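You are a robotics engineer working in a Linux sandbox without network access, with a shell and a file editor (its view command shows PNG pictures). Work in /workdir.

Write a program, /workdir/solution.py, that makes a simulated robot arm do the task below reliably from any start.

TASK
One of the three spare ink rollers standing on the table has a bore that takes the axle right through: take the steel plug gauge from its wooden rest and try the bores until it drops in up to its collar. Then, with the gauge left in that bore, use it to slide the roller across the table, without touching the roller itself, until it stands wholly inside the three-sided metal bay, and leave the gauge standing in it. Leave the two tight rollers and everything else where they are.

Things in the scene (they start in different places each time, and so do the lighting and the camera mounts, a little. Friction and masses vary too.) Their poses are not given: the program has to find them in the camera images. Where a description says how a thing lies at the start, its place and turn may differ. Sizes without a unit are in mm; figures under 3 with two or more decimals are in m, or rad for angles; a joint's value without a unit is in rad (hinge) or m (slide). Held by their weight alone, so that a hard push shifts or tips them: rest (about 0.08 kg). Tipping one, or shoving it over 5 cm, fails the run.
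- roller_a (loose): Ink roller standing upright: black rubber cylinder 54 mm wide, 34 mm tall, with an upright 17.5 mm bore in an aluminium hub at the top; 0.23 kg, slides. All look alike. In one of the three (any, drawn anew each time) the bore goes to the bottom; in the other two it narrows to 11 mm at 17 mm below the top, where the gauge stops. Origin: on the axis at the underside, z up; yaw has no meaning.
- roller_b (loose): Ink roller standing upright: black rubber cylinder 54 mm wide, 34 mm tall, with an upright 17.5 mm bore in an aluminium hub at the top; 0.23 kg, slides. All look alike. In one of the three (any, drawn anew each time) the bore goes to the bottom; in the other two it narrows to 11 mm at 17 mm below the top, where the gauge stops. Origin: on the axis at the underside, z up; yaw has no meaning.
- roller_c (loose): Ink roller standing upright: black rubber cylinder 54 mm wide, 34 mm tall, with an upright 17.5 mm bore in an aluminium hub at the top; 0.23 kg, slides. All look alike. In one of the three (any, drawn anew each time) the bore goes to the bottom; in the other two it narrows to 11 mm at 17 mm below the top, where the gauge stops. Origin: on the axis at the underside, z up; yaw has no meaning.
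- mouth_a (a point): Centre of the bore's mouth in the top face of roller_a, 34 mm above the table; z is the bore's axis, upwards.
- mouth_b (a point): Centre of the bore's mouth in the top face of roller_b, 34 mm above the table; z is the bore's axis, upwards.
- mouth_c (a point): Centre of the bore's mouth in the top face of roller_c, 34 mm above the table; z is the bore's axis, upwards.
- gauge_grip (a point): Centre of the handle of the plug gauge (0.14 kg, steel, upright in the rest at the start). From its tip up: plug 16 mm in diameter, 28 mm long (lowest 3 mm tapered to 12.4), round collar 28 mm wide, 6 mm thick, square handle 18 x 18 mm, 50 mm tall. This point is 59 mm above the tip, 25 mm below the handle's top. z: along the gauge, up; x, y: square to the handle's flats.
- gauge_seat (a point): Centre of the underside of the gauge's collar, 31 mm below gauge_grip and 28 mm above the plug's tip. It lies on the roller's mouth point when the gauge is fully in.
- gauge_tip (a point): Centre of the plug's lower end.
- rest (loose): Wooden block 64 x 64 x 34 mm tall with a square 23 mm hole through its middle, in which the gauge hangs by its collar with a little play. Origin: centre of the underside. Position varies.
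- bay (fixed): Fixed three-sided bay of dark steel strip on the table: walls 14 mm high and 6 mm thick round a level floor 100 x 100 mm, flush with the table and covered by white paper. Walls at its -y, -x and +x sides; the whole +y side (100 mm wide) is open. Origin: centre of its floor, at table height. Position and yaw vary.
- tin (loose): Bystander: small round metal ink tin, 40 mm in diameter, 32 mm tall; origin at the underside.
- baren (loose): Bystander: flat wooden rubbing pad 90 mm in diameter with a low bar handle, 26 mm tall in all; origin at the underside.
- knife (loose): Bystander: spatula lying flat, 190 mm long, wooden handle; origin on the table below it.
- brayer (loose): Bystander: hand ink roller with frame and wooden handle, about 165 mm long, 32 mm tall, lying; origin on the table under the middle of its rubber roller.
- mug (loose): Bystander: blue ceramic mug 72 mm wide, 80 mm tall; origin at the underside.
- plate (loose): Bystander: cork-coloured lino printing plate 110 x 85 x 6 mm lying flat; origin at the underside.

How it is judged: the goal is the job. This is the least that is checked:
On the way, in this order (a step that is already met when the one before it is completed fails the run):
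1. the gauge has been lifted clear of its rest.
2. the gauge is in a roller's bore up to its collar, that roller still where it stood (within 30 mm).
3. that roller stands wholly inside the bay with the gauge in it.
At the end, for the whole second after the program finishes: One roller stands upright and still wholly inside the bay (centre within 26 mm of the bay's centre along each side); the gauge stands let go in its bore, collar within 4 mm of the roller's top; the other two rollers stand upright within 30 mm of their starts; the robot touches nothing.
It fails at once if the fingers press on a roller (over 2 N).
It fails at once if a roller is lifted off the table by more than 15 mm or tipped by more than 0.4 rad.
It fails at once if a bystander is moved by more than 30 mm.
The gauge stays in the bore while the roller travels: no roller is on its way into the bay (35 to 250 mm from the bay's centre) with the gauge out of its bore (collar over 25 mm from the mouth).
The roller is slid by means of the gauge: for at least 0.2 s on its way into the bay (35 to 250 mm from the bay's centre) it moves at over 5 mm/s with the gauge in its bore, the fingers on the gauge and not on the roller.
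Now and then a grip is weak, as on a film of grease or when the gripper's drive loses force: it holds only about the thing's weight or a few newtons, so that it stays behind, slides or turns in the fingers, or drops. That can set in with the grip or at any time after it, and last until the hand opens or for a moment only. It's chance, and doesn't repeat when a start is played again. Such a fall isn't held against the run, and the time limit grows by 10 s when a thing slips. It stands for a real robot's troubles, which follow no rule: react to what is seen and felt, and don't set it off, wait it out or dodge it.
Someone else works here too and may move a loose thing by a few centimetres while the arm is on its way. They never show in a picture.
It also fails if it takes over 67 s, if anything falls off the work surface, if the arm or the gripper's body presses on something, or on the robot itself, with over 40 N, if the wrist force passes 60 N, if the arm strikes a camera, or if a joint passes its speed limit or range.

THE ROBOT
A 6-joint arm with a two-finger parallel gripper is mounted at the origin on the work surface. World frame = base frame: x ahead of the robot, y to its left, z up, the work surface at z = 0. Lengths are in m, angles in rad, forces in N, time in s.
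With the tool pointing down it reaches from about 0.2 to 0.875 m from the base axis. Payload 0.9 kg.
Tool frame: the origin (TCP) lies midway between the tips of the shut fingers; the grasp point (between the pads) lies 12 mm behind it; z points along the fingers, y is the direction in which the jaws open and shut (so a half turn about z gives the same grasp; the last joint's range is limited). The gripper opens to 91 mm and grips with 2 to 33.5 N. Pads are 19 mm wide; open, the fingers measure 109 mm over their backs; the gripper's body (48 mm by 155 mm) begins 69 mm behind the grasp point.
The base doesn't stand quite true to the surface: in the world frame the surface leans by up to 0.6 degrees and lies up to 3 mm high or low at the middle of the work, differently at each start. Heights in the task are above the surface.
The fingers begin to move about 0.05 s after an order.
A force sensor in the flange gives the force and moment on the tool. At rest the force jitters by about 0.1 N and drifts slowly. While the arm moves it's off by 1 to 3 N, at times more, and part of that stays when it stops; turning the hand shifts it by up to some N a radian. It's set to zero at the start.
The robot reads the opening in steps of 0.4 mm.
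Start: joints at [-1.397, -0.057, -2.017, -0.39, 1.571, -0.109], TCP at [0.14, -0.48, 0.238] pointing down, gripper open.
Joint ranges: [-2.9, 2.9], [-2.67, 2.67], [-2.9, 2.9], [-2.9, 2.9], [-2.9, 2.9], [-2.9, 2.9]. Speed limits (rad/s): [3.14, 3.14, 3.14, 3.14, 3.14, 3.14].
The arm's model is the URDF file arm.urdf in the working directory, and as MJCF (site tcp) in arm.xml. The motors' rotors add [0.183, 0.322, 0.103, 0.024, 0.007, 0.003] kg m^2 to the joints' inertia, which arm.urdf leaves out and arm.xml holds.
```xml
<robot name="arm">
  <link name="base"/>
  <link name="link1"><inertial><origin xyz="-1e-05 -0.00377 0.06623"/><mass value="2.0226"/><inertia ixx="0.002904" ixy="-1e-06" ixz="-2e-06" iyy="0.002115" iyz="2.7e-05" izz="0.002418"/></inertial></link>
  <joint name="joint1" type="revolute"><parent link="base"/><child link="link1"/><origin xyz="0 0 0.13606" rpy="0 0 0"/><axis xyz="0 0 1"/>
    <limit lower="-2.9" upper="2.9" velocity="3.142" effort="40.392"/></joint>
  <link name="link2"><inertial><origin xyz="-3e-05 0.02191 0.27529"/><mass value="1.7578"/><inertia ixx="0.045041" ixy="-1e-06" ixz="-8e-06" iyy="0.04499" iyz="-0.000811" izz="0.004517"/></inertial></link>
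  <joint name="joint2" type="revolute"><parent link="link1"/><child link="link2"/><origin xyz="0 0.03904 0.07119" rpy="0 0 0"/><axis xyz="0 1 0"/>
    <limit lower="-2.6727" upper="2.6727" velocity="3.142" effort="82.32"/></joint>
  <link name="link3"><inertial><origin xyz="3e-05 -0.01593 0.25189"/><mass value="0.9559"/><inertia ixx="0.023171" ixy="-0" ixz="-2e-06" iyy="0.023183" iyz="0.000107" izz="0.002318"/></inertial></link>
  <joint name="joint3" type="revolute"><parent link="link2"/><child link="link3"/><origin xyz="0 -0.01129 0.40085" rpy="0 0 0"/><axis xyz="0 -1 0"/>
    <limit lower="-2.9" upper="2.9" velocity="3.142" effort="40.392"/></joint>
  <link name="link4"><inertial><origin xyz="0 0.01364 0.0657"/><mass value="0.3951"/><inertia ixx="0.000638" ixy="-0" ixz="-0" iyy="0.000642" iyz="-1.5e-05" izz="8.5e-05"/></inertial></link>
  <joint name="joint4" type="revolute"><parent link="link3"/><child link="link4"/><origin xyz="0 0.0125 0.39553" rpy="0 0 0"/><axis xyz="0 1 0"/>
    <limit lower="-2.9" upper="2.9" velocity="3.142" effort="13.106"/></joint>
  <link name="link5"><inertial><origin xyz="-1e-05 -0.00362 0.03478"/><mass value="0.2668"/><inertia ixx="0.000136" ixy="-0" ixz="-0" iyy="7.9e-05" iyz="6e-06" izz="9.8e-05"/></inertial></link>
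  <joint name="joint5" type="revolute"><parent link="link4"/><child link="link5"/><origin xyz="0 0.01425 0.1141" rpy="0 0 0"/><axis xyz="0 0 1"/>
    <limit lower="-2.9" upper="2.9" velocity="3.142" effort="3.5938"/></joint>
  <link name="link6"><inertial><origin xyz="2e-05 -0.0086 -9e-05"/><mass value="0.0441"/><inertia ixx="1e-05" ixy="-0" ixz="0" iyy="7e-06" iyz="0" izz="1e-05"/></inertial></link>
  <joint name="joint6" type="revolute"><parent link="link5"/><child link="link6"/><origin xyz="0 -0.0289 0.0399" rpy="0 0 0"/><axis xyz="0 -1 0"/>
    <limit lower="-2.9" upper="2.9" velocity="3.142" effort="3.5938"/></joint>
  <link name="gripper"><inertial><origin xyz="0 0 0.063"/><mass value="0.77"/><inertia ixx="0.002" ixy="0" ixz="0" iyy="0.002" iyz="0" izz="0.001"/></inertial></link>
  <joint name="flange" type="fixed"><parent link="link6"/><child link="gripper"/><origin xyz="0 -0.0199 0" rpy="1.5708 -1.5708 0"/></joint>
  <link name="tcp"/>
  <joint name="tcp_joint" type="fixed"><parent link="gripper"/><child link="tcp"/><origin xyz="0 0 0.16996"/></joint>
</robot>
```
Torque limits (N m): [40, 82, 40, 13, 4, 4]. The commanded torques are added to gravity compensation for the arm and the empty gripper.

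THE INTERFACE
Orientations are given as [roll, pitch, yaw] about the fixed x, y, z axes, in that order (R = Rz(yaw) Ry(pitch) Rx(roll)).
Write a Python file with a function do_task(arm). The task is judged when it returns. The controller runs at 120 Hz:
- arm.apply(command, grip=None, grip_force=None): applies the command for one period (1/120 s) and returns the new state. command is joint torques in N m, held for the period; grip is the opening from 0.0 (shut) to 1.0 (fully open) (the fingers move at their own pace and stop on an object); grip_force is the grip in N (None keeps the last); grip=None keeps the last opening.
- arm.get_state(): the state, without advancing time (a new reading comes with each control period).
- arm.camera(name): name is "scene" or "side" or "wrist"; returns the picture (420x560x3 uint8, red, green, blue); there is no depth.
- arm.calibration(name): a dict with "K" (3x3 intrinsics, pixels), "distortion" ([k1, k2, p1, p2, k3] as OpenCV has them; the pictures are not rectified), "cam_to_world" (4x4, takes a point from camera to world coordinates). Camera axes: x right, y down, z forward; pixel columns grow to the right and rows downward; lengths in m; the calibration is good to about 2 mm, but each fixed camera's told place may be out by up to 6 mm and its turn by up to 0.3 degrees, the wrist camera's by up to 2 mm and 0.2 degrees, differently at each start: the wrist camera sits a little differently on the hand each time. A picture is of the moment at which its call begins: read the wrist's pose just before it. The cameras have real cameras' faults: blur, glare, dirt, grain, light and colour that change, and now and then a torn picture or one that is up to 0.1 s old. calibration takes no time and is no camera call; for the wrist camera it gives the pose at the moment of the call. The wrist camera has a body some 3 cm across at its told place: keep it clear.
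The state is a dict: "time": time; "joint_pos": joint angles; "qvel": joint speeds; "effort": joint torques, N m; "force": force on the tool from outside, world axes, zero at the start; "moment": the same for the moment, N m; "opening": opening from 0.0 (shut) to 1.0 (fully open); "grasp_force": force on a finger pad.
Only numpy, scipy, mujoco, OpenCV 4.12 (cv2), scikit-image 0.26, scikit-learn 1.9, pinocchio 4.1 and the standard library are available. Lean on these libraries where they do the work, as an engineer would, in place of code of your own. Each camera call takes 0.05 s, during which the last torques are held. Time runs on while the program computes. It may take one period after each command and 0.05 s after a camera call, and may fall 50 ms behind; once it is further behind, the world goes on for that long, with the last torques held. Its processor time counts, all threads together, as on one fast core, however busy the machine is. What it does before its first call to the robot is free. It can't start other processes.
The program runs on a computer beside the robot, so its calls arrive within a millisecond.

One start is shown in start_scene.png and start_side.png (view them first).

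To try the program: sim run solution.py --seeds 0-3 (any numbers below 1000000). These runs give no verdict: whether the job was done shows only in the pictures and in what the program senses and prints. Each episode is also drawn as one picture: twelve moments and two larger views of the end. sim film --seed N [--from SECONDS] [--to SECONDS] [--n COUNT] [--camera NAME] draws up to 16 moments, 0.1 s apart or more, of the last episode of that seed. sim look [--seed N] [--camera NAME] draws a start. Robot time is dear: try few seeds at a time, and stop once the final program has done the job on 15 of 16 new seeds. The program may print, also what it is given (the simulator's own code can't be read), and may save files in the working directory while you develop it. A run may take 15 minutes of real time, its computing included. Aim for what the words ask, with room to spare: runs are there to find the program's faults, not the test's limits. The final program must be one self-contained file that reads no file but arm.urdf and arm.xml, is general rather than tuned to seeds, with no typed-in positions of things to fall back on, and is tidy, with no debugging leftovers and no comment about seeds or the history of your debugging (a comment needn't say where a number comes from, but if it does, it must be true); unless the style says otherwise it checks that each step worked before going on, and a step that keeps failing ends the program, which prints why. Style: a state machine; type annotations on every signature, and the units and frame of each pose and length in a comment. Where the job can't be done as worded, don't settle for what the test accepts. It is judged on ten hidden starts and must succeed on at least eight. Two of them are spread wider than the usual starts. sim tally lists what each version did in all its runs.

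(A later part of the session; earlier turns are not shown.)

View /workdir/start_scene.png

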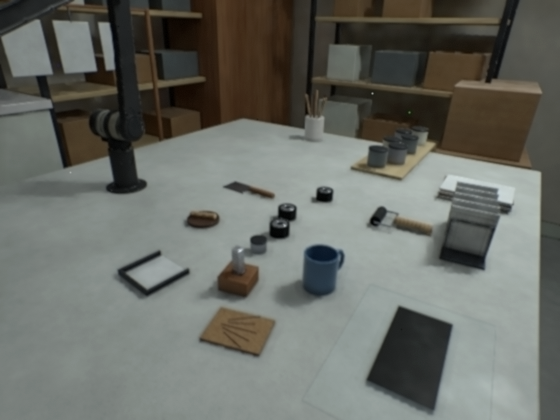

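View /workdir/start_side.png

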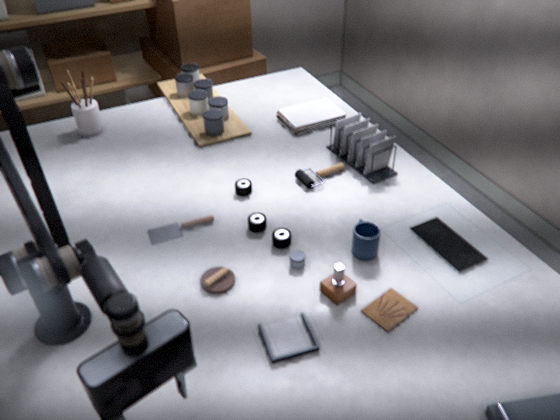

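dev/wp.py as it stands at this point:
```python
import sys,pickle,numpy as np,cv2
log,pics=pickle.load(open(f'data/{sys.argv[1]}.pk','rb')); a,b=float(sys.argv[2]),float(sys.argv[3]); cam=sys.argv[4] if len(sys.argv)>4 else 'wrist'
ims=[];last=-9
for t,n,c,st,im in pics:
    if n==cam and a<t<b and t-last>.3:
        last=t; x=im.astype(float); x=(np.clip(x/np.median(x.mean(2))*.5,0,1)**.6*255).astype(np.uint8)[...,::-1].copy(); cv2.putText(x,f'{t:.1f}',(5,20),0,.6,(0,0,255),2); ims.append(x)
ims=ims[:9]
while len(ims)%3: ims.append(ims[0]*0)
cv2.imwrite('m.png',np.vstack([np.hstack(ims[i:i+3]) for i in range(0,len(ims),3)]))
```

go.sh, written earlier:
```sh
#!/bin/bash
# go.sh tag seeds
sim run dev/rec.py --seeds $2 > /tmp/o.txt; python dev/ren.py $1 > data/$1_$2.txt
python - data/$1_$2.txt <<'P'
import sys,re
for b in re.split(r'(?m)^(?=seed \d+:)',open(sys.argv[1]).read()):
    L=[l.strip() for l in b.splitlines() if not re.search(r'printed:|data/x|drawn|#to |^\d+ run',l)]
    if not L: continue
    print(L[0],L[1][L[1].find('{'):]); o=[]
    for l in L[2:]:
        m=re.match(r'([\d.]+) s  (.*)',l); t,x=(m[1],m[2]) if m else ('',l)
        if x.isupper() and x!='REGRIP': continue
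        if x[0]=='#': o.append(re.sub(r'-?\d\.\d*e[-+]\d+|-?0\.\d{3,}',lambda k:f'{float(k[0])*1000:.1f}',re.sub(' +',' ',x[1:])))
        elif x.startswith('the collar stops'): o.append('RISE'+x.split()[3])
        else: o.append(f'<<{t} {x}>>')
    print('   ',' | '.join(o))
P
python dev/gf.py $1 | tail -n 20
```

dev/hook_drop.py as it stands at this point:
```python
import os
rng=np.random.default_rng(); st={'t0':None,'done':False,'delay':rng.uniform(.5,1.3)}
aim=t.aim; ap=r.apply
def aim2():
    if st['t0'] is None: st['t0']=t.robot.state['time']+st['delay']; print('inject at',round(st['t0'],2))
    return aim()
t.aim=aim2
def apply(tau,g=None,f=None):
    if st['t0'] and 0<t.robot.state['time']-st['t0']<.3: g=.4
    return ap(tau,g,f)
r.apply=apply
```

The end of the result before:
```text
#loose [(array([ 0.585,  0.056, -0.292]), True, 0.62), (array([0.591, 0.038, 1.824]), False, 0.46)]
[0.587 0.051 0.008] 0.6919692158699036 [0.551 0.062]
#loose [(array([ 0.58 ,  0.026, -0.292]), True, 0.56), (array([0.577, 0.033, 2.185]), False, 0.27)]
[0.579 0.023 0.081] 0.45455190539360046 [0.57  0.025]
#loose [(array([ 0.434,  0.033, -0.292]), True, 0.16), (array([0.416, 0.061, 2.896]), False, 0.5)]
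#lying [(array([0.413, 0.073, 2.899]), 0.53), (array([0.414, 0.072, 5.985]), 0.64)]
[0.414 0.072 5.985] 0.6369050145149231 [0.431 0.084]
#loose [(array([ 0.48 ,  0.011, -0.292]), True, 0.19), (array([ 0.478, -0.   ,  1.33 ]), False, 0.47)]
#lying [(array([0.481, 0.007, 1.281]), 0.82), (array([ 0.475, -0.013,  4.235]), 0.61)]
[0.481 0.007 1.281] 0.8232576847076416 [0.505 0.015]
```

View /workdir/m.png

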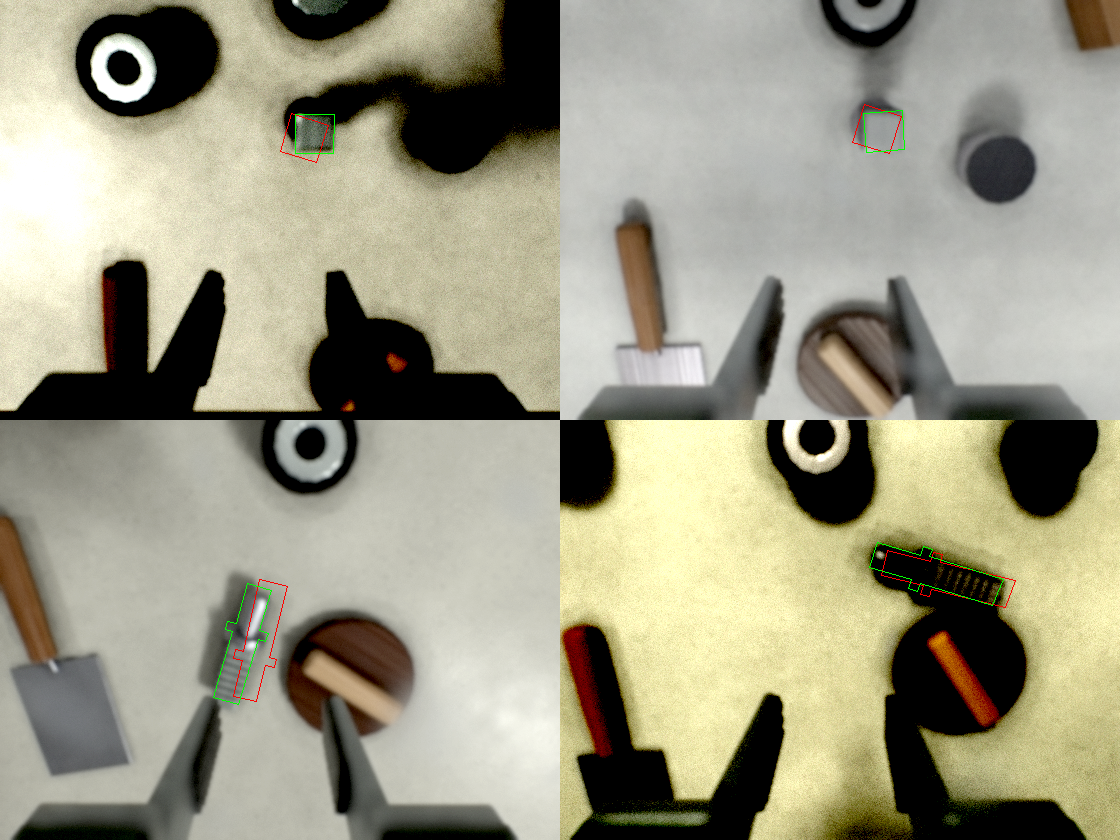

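```bash
cd /workdir; sed 's/uniform(.5,1.3)/uniform(.5,1.0)/' dev/hook_drop.py > dev/hook.py; dev/go.sh e 8,21,30,31
```

```text
seed 8: stopped at 11.40 s: joint 4 passed its speed limit (11.4 s, 1.26 s of it while the program computed) {'wrist_N': 8.39, 'joint_speed': 1.11}
    host 0.48 [-2.8 7.4 32.0 ] | handle 0.40 [-0.1 0. 63.2] | over 0.31 [ 0.8 -0.2 -0.06 ] | seat 39.5 gap 17.9 | << inject at 7.82>> | <<8.0 the grip failed on the way>> | <<8.0 REGRIP>> | regrip None seat 39.5 | <<8.9 the gauge has left the hand>> | loose [(array([ 439.0, 12.0, -292.0]), True, 0.16), (array([458.0, 18.0, 2.597]), False, 0.42)] | lying [(array([448.0, 8.0, 2.868]), 0.67), (array([454.0, 6.0, 5.96 ]), 0.74)]
seed 21: ran (49.24 s, 1.19 s of it while the program computed) {'wrist_N': 11.59, 'joint_speed': 0.69}
    host 0.39 [ 10.7 0.2 -44.8] | handle 0.33 [ 1.0 -2.2 282.4] | over 0.30 [ 8.2 4.9 -311.2] | seat 42.4 gap 17.9 | << inject at 7.89>> | <<8.1 the grip failed on the way>> | <<8.1 REGRIP>> | regrip None seat 42.4 | <<8.9 the gauge has left the hand>> | loose [(array([ 465.0, -83.0, -292.0]), True, 0.17), (array([ 486.0, -32.0, 1.309]), False, 0.47)] | lying [(array([ 485.0, -45.0, 1.351]), 0.71), (array([ 477.0, -36.0, 4.298]), 0.56)] | lying gap 17.9 touch 8.9 floor 2.4 | stood True 53.8 55.4 | host 0.71 [2.8 0.3 0. ] | seat 36.6 gap 17.9 | tip 0.56 [-3.7 0.7] yaw 0.00 | mouth 0.37 [-3.2 -0.4] | hover 0.13 [0.1 2.9] | RISE9 | tip 0.57 [-4.2 1.3] yaw 0.00 | mouth 0.38 [-1.6 1.7] | hover 0.17 [0.5 2.4] | RISE-0 | bore -0.20 | final 0.42 [ 0.1 4.9 -21.8] | <<47.9 done: the roller stands in the bay with the gauge in it>>
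seed 30: stopped at 12.56 s: joint 4 passed its speed limit (12.56 s, 1.21 s of it while the program computed) {'wrist_N': 33.62, 'joint_speed': 1.12}
    host 0.45 [-0.9 -0.5 -32.0 ] | handle 0.42 [-0.5 -1.2 -184.0 ] | over 0.42 [1.3 1.0 203.2] | seat 40.3 gap 17.9 | << inject at 8.29>> | <<8.5 the grip failed on the way>> | <<8.5 REGRIP>> | regrip None seat 40.3 | <<9.3 the gauge has left the hand>> | loose [(array([ 457.0, 79.0, -292.0]), True, 0.2), (array([474.0, 67.0, 2.296]), False, 0.6)] | lying [(array([476.0, 68.0, 2.335]), 0.53), (array([476.0, 68.0, 5.461]), 0.68)]
seed 31: stopped at 18.62 s: joint 5 passed its speed limit (18.62 s, 1.05 s of it while the program computed) {'wrist_N': 47.78, 'joint_speed': 1.11}
    host 0.38 [ 7.5 -0.5 19.2] | handle 0.22 [ 1.2 -3.7 258.4] | over 0.30 [-0.2 -0.0 -264.8] | seat 41.4 gap 17.9 | << inject at 8.06>> | <<8.2 the grip failed on the way>> | <<8.2 REGRIP>> | regrip None seat 41.4 | <<9.1 the gauge has left the hand>> | loose [(array([ 531.0, -57.0, -292.0]), True, 0.14), (array([ 536.0, -17.0, 0.33 ]), False, 0.59)] | lying [(array([ 549.0, -6.0, 282.0]), 0.66), (array([ 531.0, -17.0, 3.343]), 0.77)] | lying gap 25.3 touch 5.6 floor 1.4 | lying gap 23.8 touch 6.3 floor 1.4
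e_08 6.15:37N/17.9
e_21 6.03:38N/17.9
e_30 6.48:37N/17.9
e_31 6.33:37N/17.9
```

```bash
cd /workdir; sim film --seed 31 --from 10.5 --to 18.6 --n 16 --camera side; sim film --seed 30 --from 10.8 --to 12.55 --n 12 --camera side; python - <<'E'
import pickle,numpy as np
np.set_printoptions(precision=2,suppress=True,linewidth=200)
for s,a in (('08',10.9),('30',11.3),('31',17.6)):
    log,_=pickle.load(open(f'data/e_{s}.pk','rb')); print(s)
    for l in log[log[:,0]>a][::6]: print(f'{l[0]:.2f}',l[1:7],l[7:10],l[17:20]*1e3)
E
python dev/wp.py e_31 0 19
```

View /workdir/m.png

```text
picture: /workdir/pics/part_2_31.png
picture: /workdir/pics/part_3_30.png
08
10.93 [-0.09 -0.12 -2.43 -0.74  1.57 -0.1 ] [ 4.38  0.55 -0.58] [400.22  17.79 120.  ]
11.07 [-0.09 -0.12 -2.43 -0.74  1.57 -0.1 ] [ 4.56  0.31 -0.14] [400.22  17.79 120.  ]
11.12 [-0.09 -0.12 -2.44 -0.74  1.57 -0.09] [ 4.66  0.5  -0.37] [400.37  17.76 119.76]
11.18 [-0.09 -0.12 -2.44 -0.77  1.57 -0.09] [4.49 0.86 0.44] [400.95  17.65 118.8 ]
11.22 [-0.09 -0.12 -2.46 -0.82  1.57 -0.07] [4.01 0.79 0.34] [402.18  17.41 116.81]
11.28 [-0.09 -0.1  -2.49 -0.9   1.56 -0.05] [5.56 2.59 2.11] [404.13  17.02 113.64]
11.32 [-0.09 -0.08 -2.52 -1.    1.56 -0.03] [4.31 0.16 0.7 ] [406.81  16.49 109.27]
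11.38 [-0.08 -0.04 -2.56 -1.15  1.54 -0.  ] [ 4.78 -2.22  1.07] [410.16  15.83 103.82]
30
11.33 [ 0.03 -0.07 -2.38 -0.75  1.57  0.03] [-0.63 -1.55 -0.56] [415.82  66.75 120.  ]
11.48 [ 0.03 -0.07 -2.38 -0.75  1.57  0.03] [-0.6  -1.3   0.09] [415.82  66.75 120.  ]
11.53 [ 0.03 -0.07 -2.38 -0.75  1.57  0.03] [-0.44 -1.42 -0.2 ] [415.85  66.76 119.95]
11.58 [ 0.03 -0.07 -2.39 -0.75  1.56  0.04] [-0.69 -1.46 -0.52] [416.09  66.8  119.64]
11.63 [ 0.03 -0.06 -2.39 -0.77  1.56  0.05] [-0.18 -0.78  0.79] [416.68  66.9  118.86]
11.68 [ 0.04 -0.06 -2.4  -0.8   1.55  0.07] [-1.  -0.9  0.3] [417.74  67.08 117.48]
11.73 [ 0.05 -0.05 -2.42 -0.85  1.54  0.11] [ 0.11 -0.62  0.39] [419.3   67.34 115.42]
11.78 [ 0.06 -0.04 -2.43 -0.91  1.52  0.15] [-1.04 -0.65  1.01] [421.41  67.7  112.66]
11.83 [ 0.07 -0.02 -2.45 -0.98  1.5   0.2 ] [-3.5  -0.69 -0.  ] [424.03  68.14 109.21]
11.88 [ 0.09  0.01 -2.47 -1.07  1.46  0.26] [-2.71 -0.2   0.52] [427.14  68.66 105.14]
11.93 [ 0.11  0.05 -2.49 -1.17  1.42  0.33] [-3.23 -0.69 -1.96] [430.65  69.25 100.52]
11.98 [ 0.13  0.09 -2.51 -1.28  1.37  0.4 ] [-0.42  0.08  0.56] [434.49  69.9   95.49]
12.03 [ 0.16  0.15 -2.52 -1.38  1.32  0.48] [-3.22 -0.22 -0.72] [438.54  70.59  90.17]
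12.08 [ 0.19  0.21 -2.53 -1.49  1.26  0.56] [-0.55  0.76  1.39] [442.7   71.29  84.7 ]
12.13 [ 0.22  0.28 -2.53 -1.58  1.19  0.63] [-1.74 -1.16  0.11] [446.86  71.99  79.25]
12.18 [ 0.25  0.35 -2.52 -1.66  1.13  0.71] [-0.8  -1.75  1.72] [450.88  72.67  73.97]
12.23 [ 0.27  0.41 -2.51 -1.73  1.06  0.77] [-2.17 -0.21  2.47] [454.68  73.31  68.99]
12.28 [ 0.3   0.46 -2.5  -1.78  1.01  0.84] [-2.94  1.19 -1.9 ] [458.13  73.89  64.46]
12.33 [ 0.32  0.51 -2.49 -1.82  0.96  0.89] [-3.31  1.6  -8.23] [461.16  74.4   60.47]
12.38 [ 0.33  0.55 -2.48 -1.84  0.92  0.94] [-2.01  2.92 -7.69] [463.71  74.83  57.13]
12.43 [ 0.34  0.57 -2.46 -1.86  0.87  0.97] [ 4.9  -4.89 18.57] [465.73  75.17  54.48]
12.48 [ 0.35  0.59 -2.46 -1.9   0.85  0.99] [-3.64 -0.76  7.5 ] [467.21  75.42  52.53]
12.53 [ 0.35  0.61 -2.46 -1.84  0.89  1.02] [-18.77  -4.41 -45.62] [468.19  75.59  51.25]
31
17.61 [-0.29  0.94 -2.38 -2.51  1.92 -0.35] [-3.92 -0.61 -0.62] [520.46 -19.24   7.84]
17.66 [-0.29  0.94 -2.38 -2.51  1.92 -0.35] [-3.72 -1.   -0.4 ] [520.46 -19.24   7.84]
17.71 [-0.29  0.94 -2.38 -2.51  1.92 -0.35] [-3.42 -0.74 -1.99] [520.46 -19.24   7.84]
17.76 [-0.29  0.94 -2.38 -2.51  1.92 -0.35] [-3.21 -0.69 -1.47] [520.46 -19.24   7.84]
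17.81 [-0.29  0.94 -2.38 -2.51  1.92 -0.35] [-3.4  -0.72 -1.42] [520.46 -19.24   7.84]
17.86 [-0.29  0.94 -2.38 -2.51  1.92 -0.35] [-3.09 -0.74 -1.28] [520.46 -19.24   7.84]
17.91 [-0.29  0.94 -2.38 -2.51  1.92 -0.35] [-3.1  -0.95 -1.71] [520.46 -19.24   7.84]
17.96 [-0.29  0.94 -2.38 -2.51  1.92 -0.35] [-3.46 -0.56 -1.62] [520.46 -19.24   7.84]
18.01 [-0.29  0.94 -2.38 -2.51  1.92 -0.35] [-3.29 -0.59 -1.64] [520.46 -19.24   7.96]
18.06 [-0.29  0.94 -2.39 -2.51  1.92 -0.35] [-3.13 -0.14 -1.67] [520.46 -19.24   9.57]
18.11 [-0.29  0.93 -2.39 -2.5   1.92 -0.35] [-2.75 -0.23 -4.36] [520.46 -19.24  14.05]
18.16 [-0.29  0.9  -2.4  -2.49  1.92 -0.35] [-3.52 -0.67 -4.98] [520.46 -19.24  21.83]
18.21 [-0.29  0.86 -2.41 -2.46  1.92 -0.35] [-2.57  0.01 -1.87] [520.46 -19.24  32.57]
18.26 [-0.29  0.81 -2.43 -2.43  1.92 -0.35] [-2.66  1.27 -0.58] [520.46 -19.24  45.38]
18.31 [-0.29  0.76 -2.44 -2.39  1.92 -0.35] [-2.85  1.01  1.27] [520.46 -19.24  59.04]
18.36 [-0.29  0.71 -2.46 -2.35  1.92 -0.35] [-5.98  0.54 -7.91] [520.46 -19.24  72.19]
18.41 [-0.29  0.67 -2.47 -2.3   1.92 -0.35] [ -3.1   -9.2  -27.58] [520.46 -19.24  83.56]
18.46 [-0.29  0.63 -2.47 -2.28  1.92 -0.35] [-1.67  0.16  6.92] [520.46 -19.24  92.13]
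18.51 [-0.29  0.61 -2.47 -2.3   1.96 -0.35] [18.27  7.92 44.48] [520.46 -19.24  97.44]
18.56 [-0.29  0.61 -2.49 -2.23  1.9  -0.35] [-17.12  -4.91 -47.02] [520.46 -19.24  99.68]
18.61 [-0.29  0.6  -2.46 -2.29  1.95 -0.36] [17.06  7.63 35.03] [520.46 -19.24 100.  ]
```

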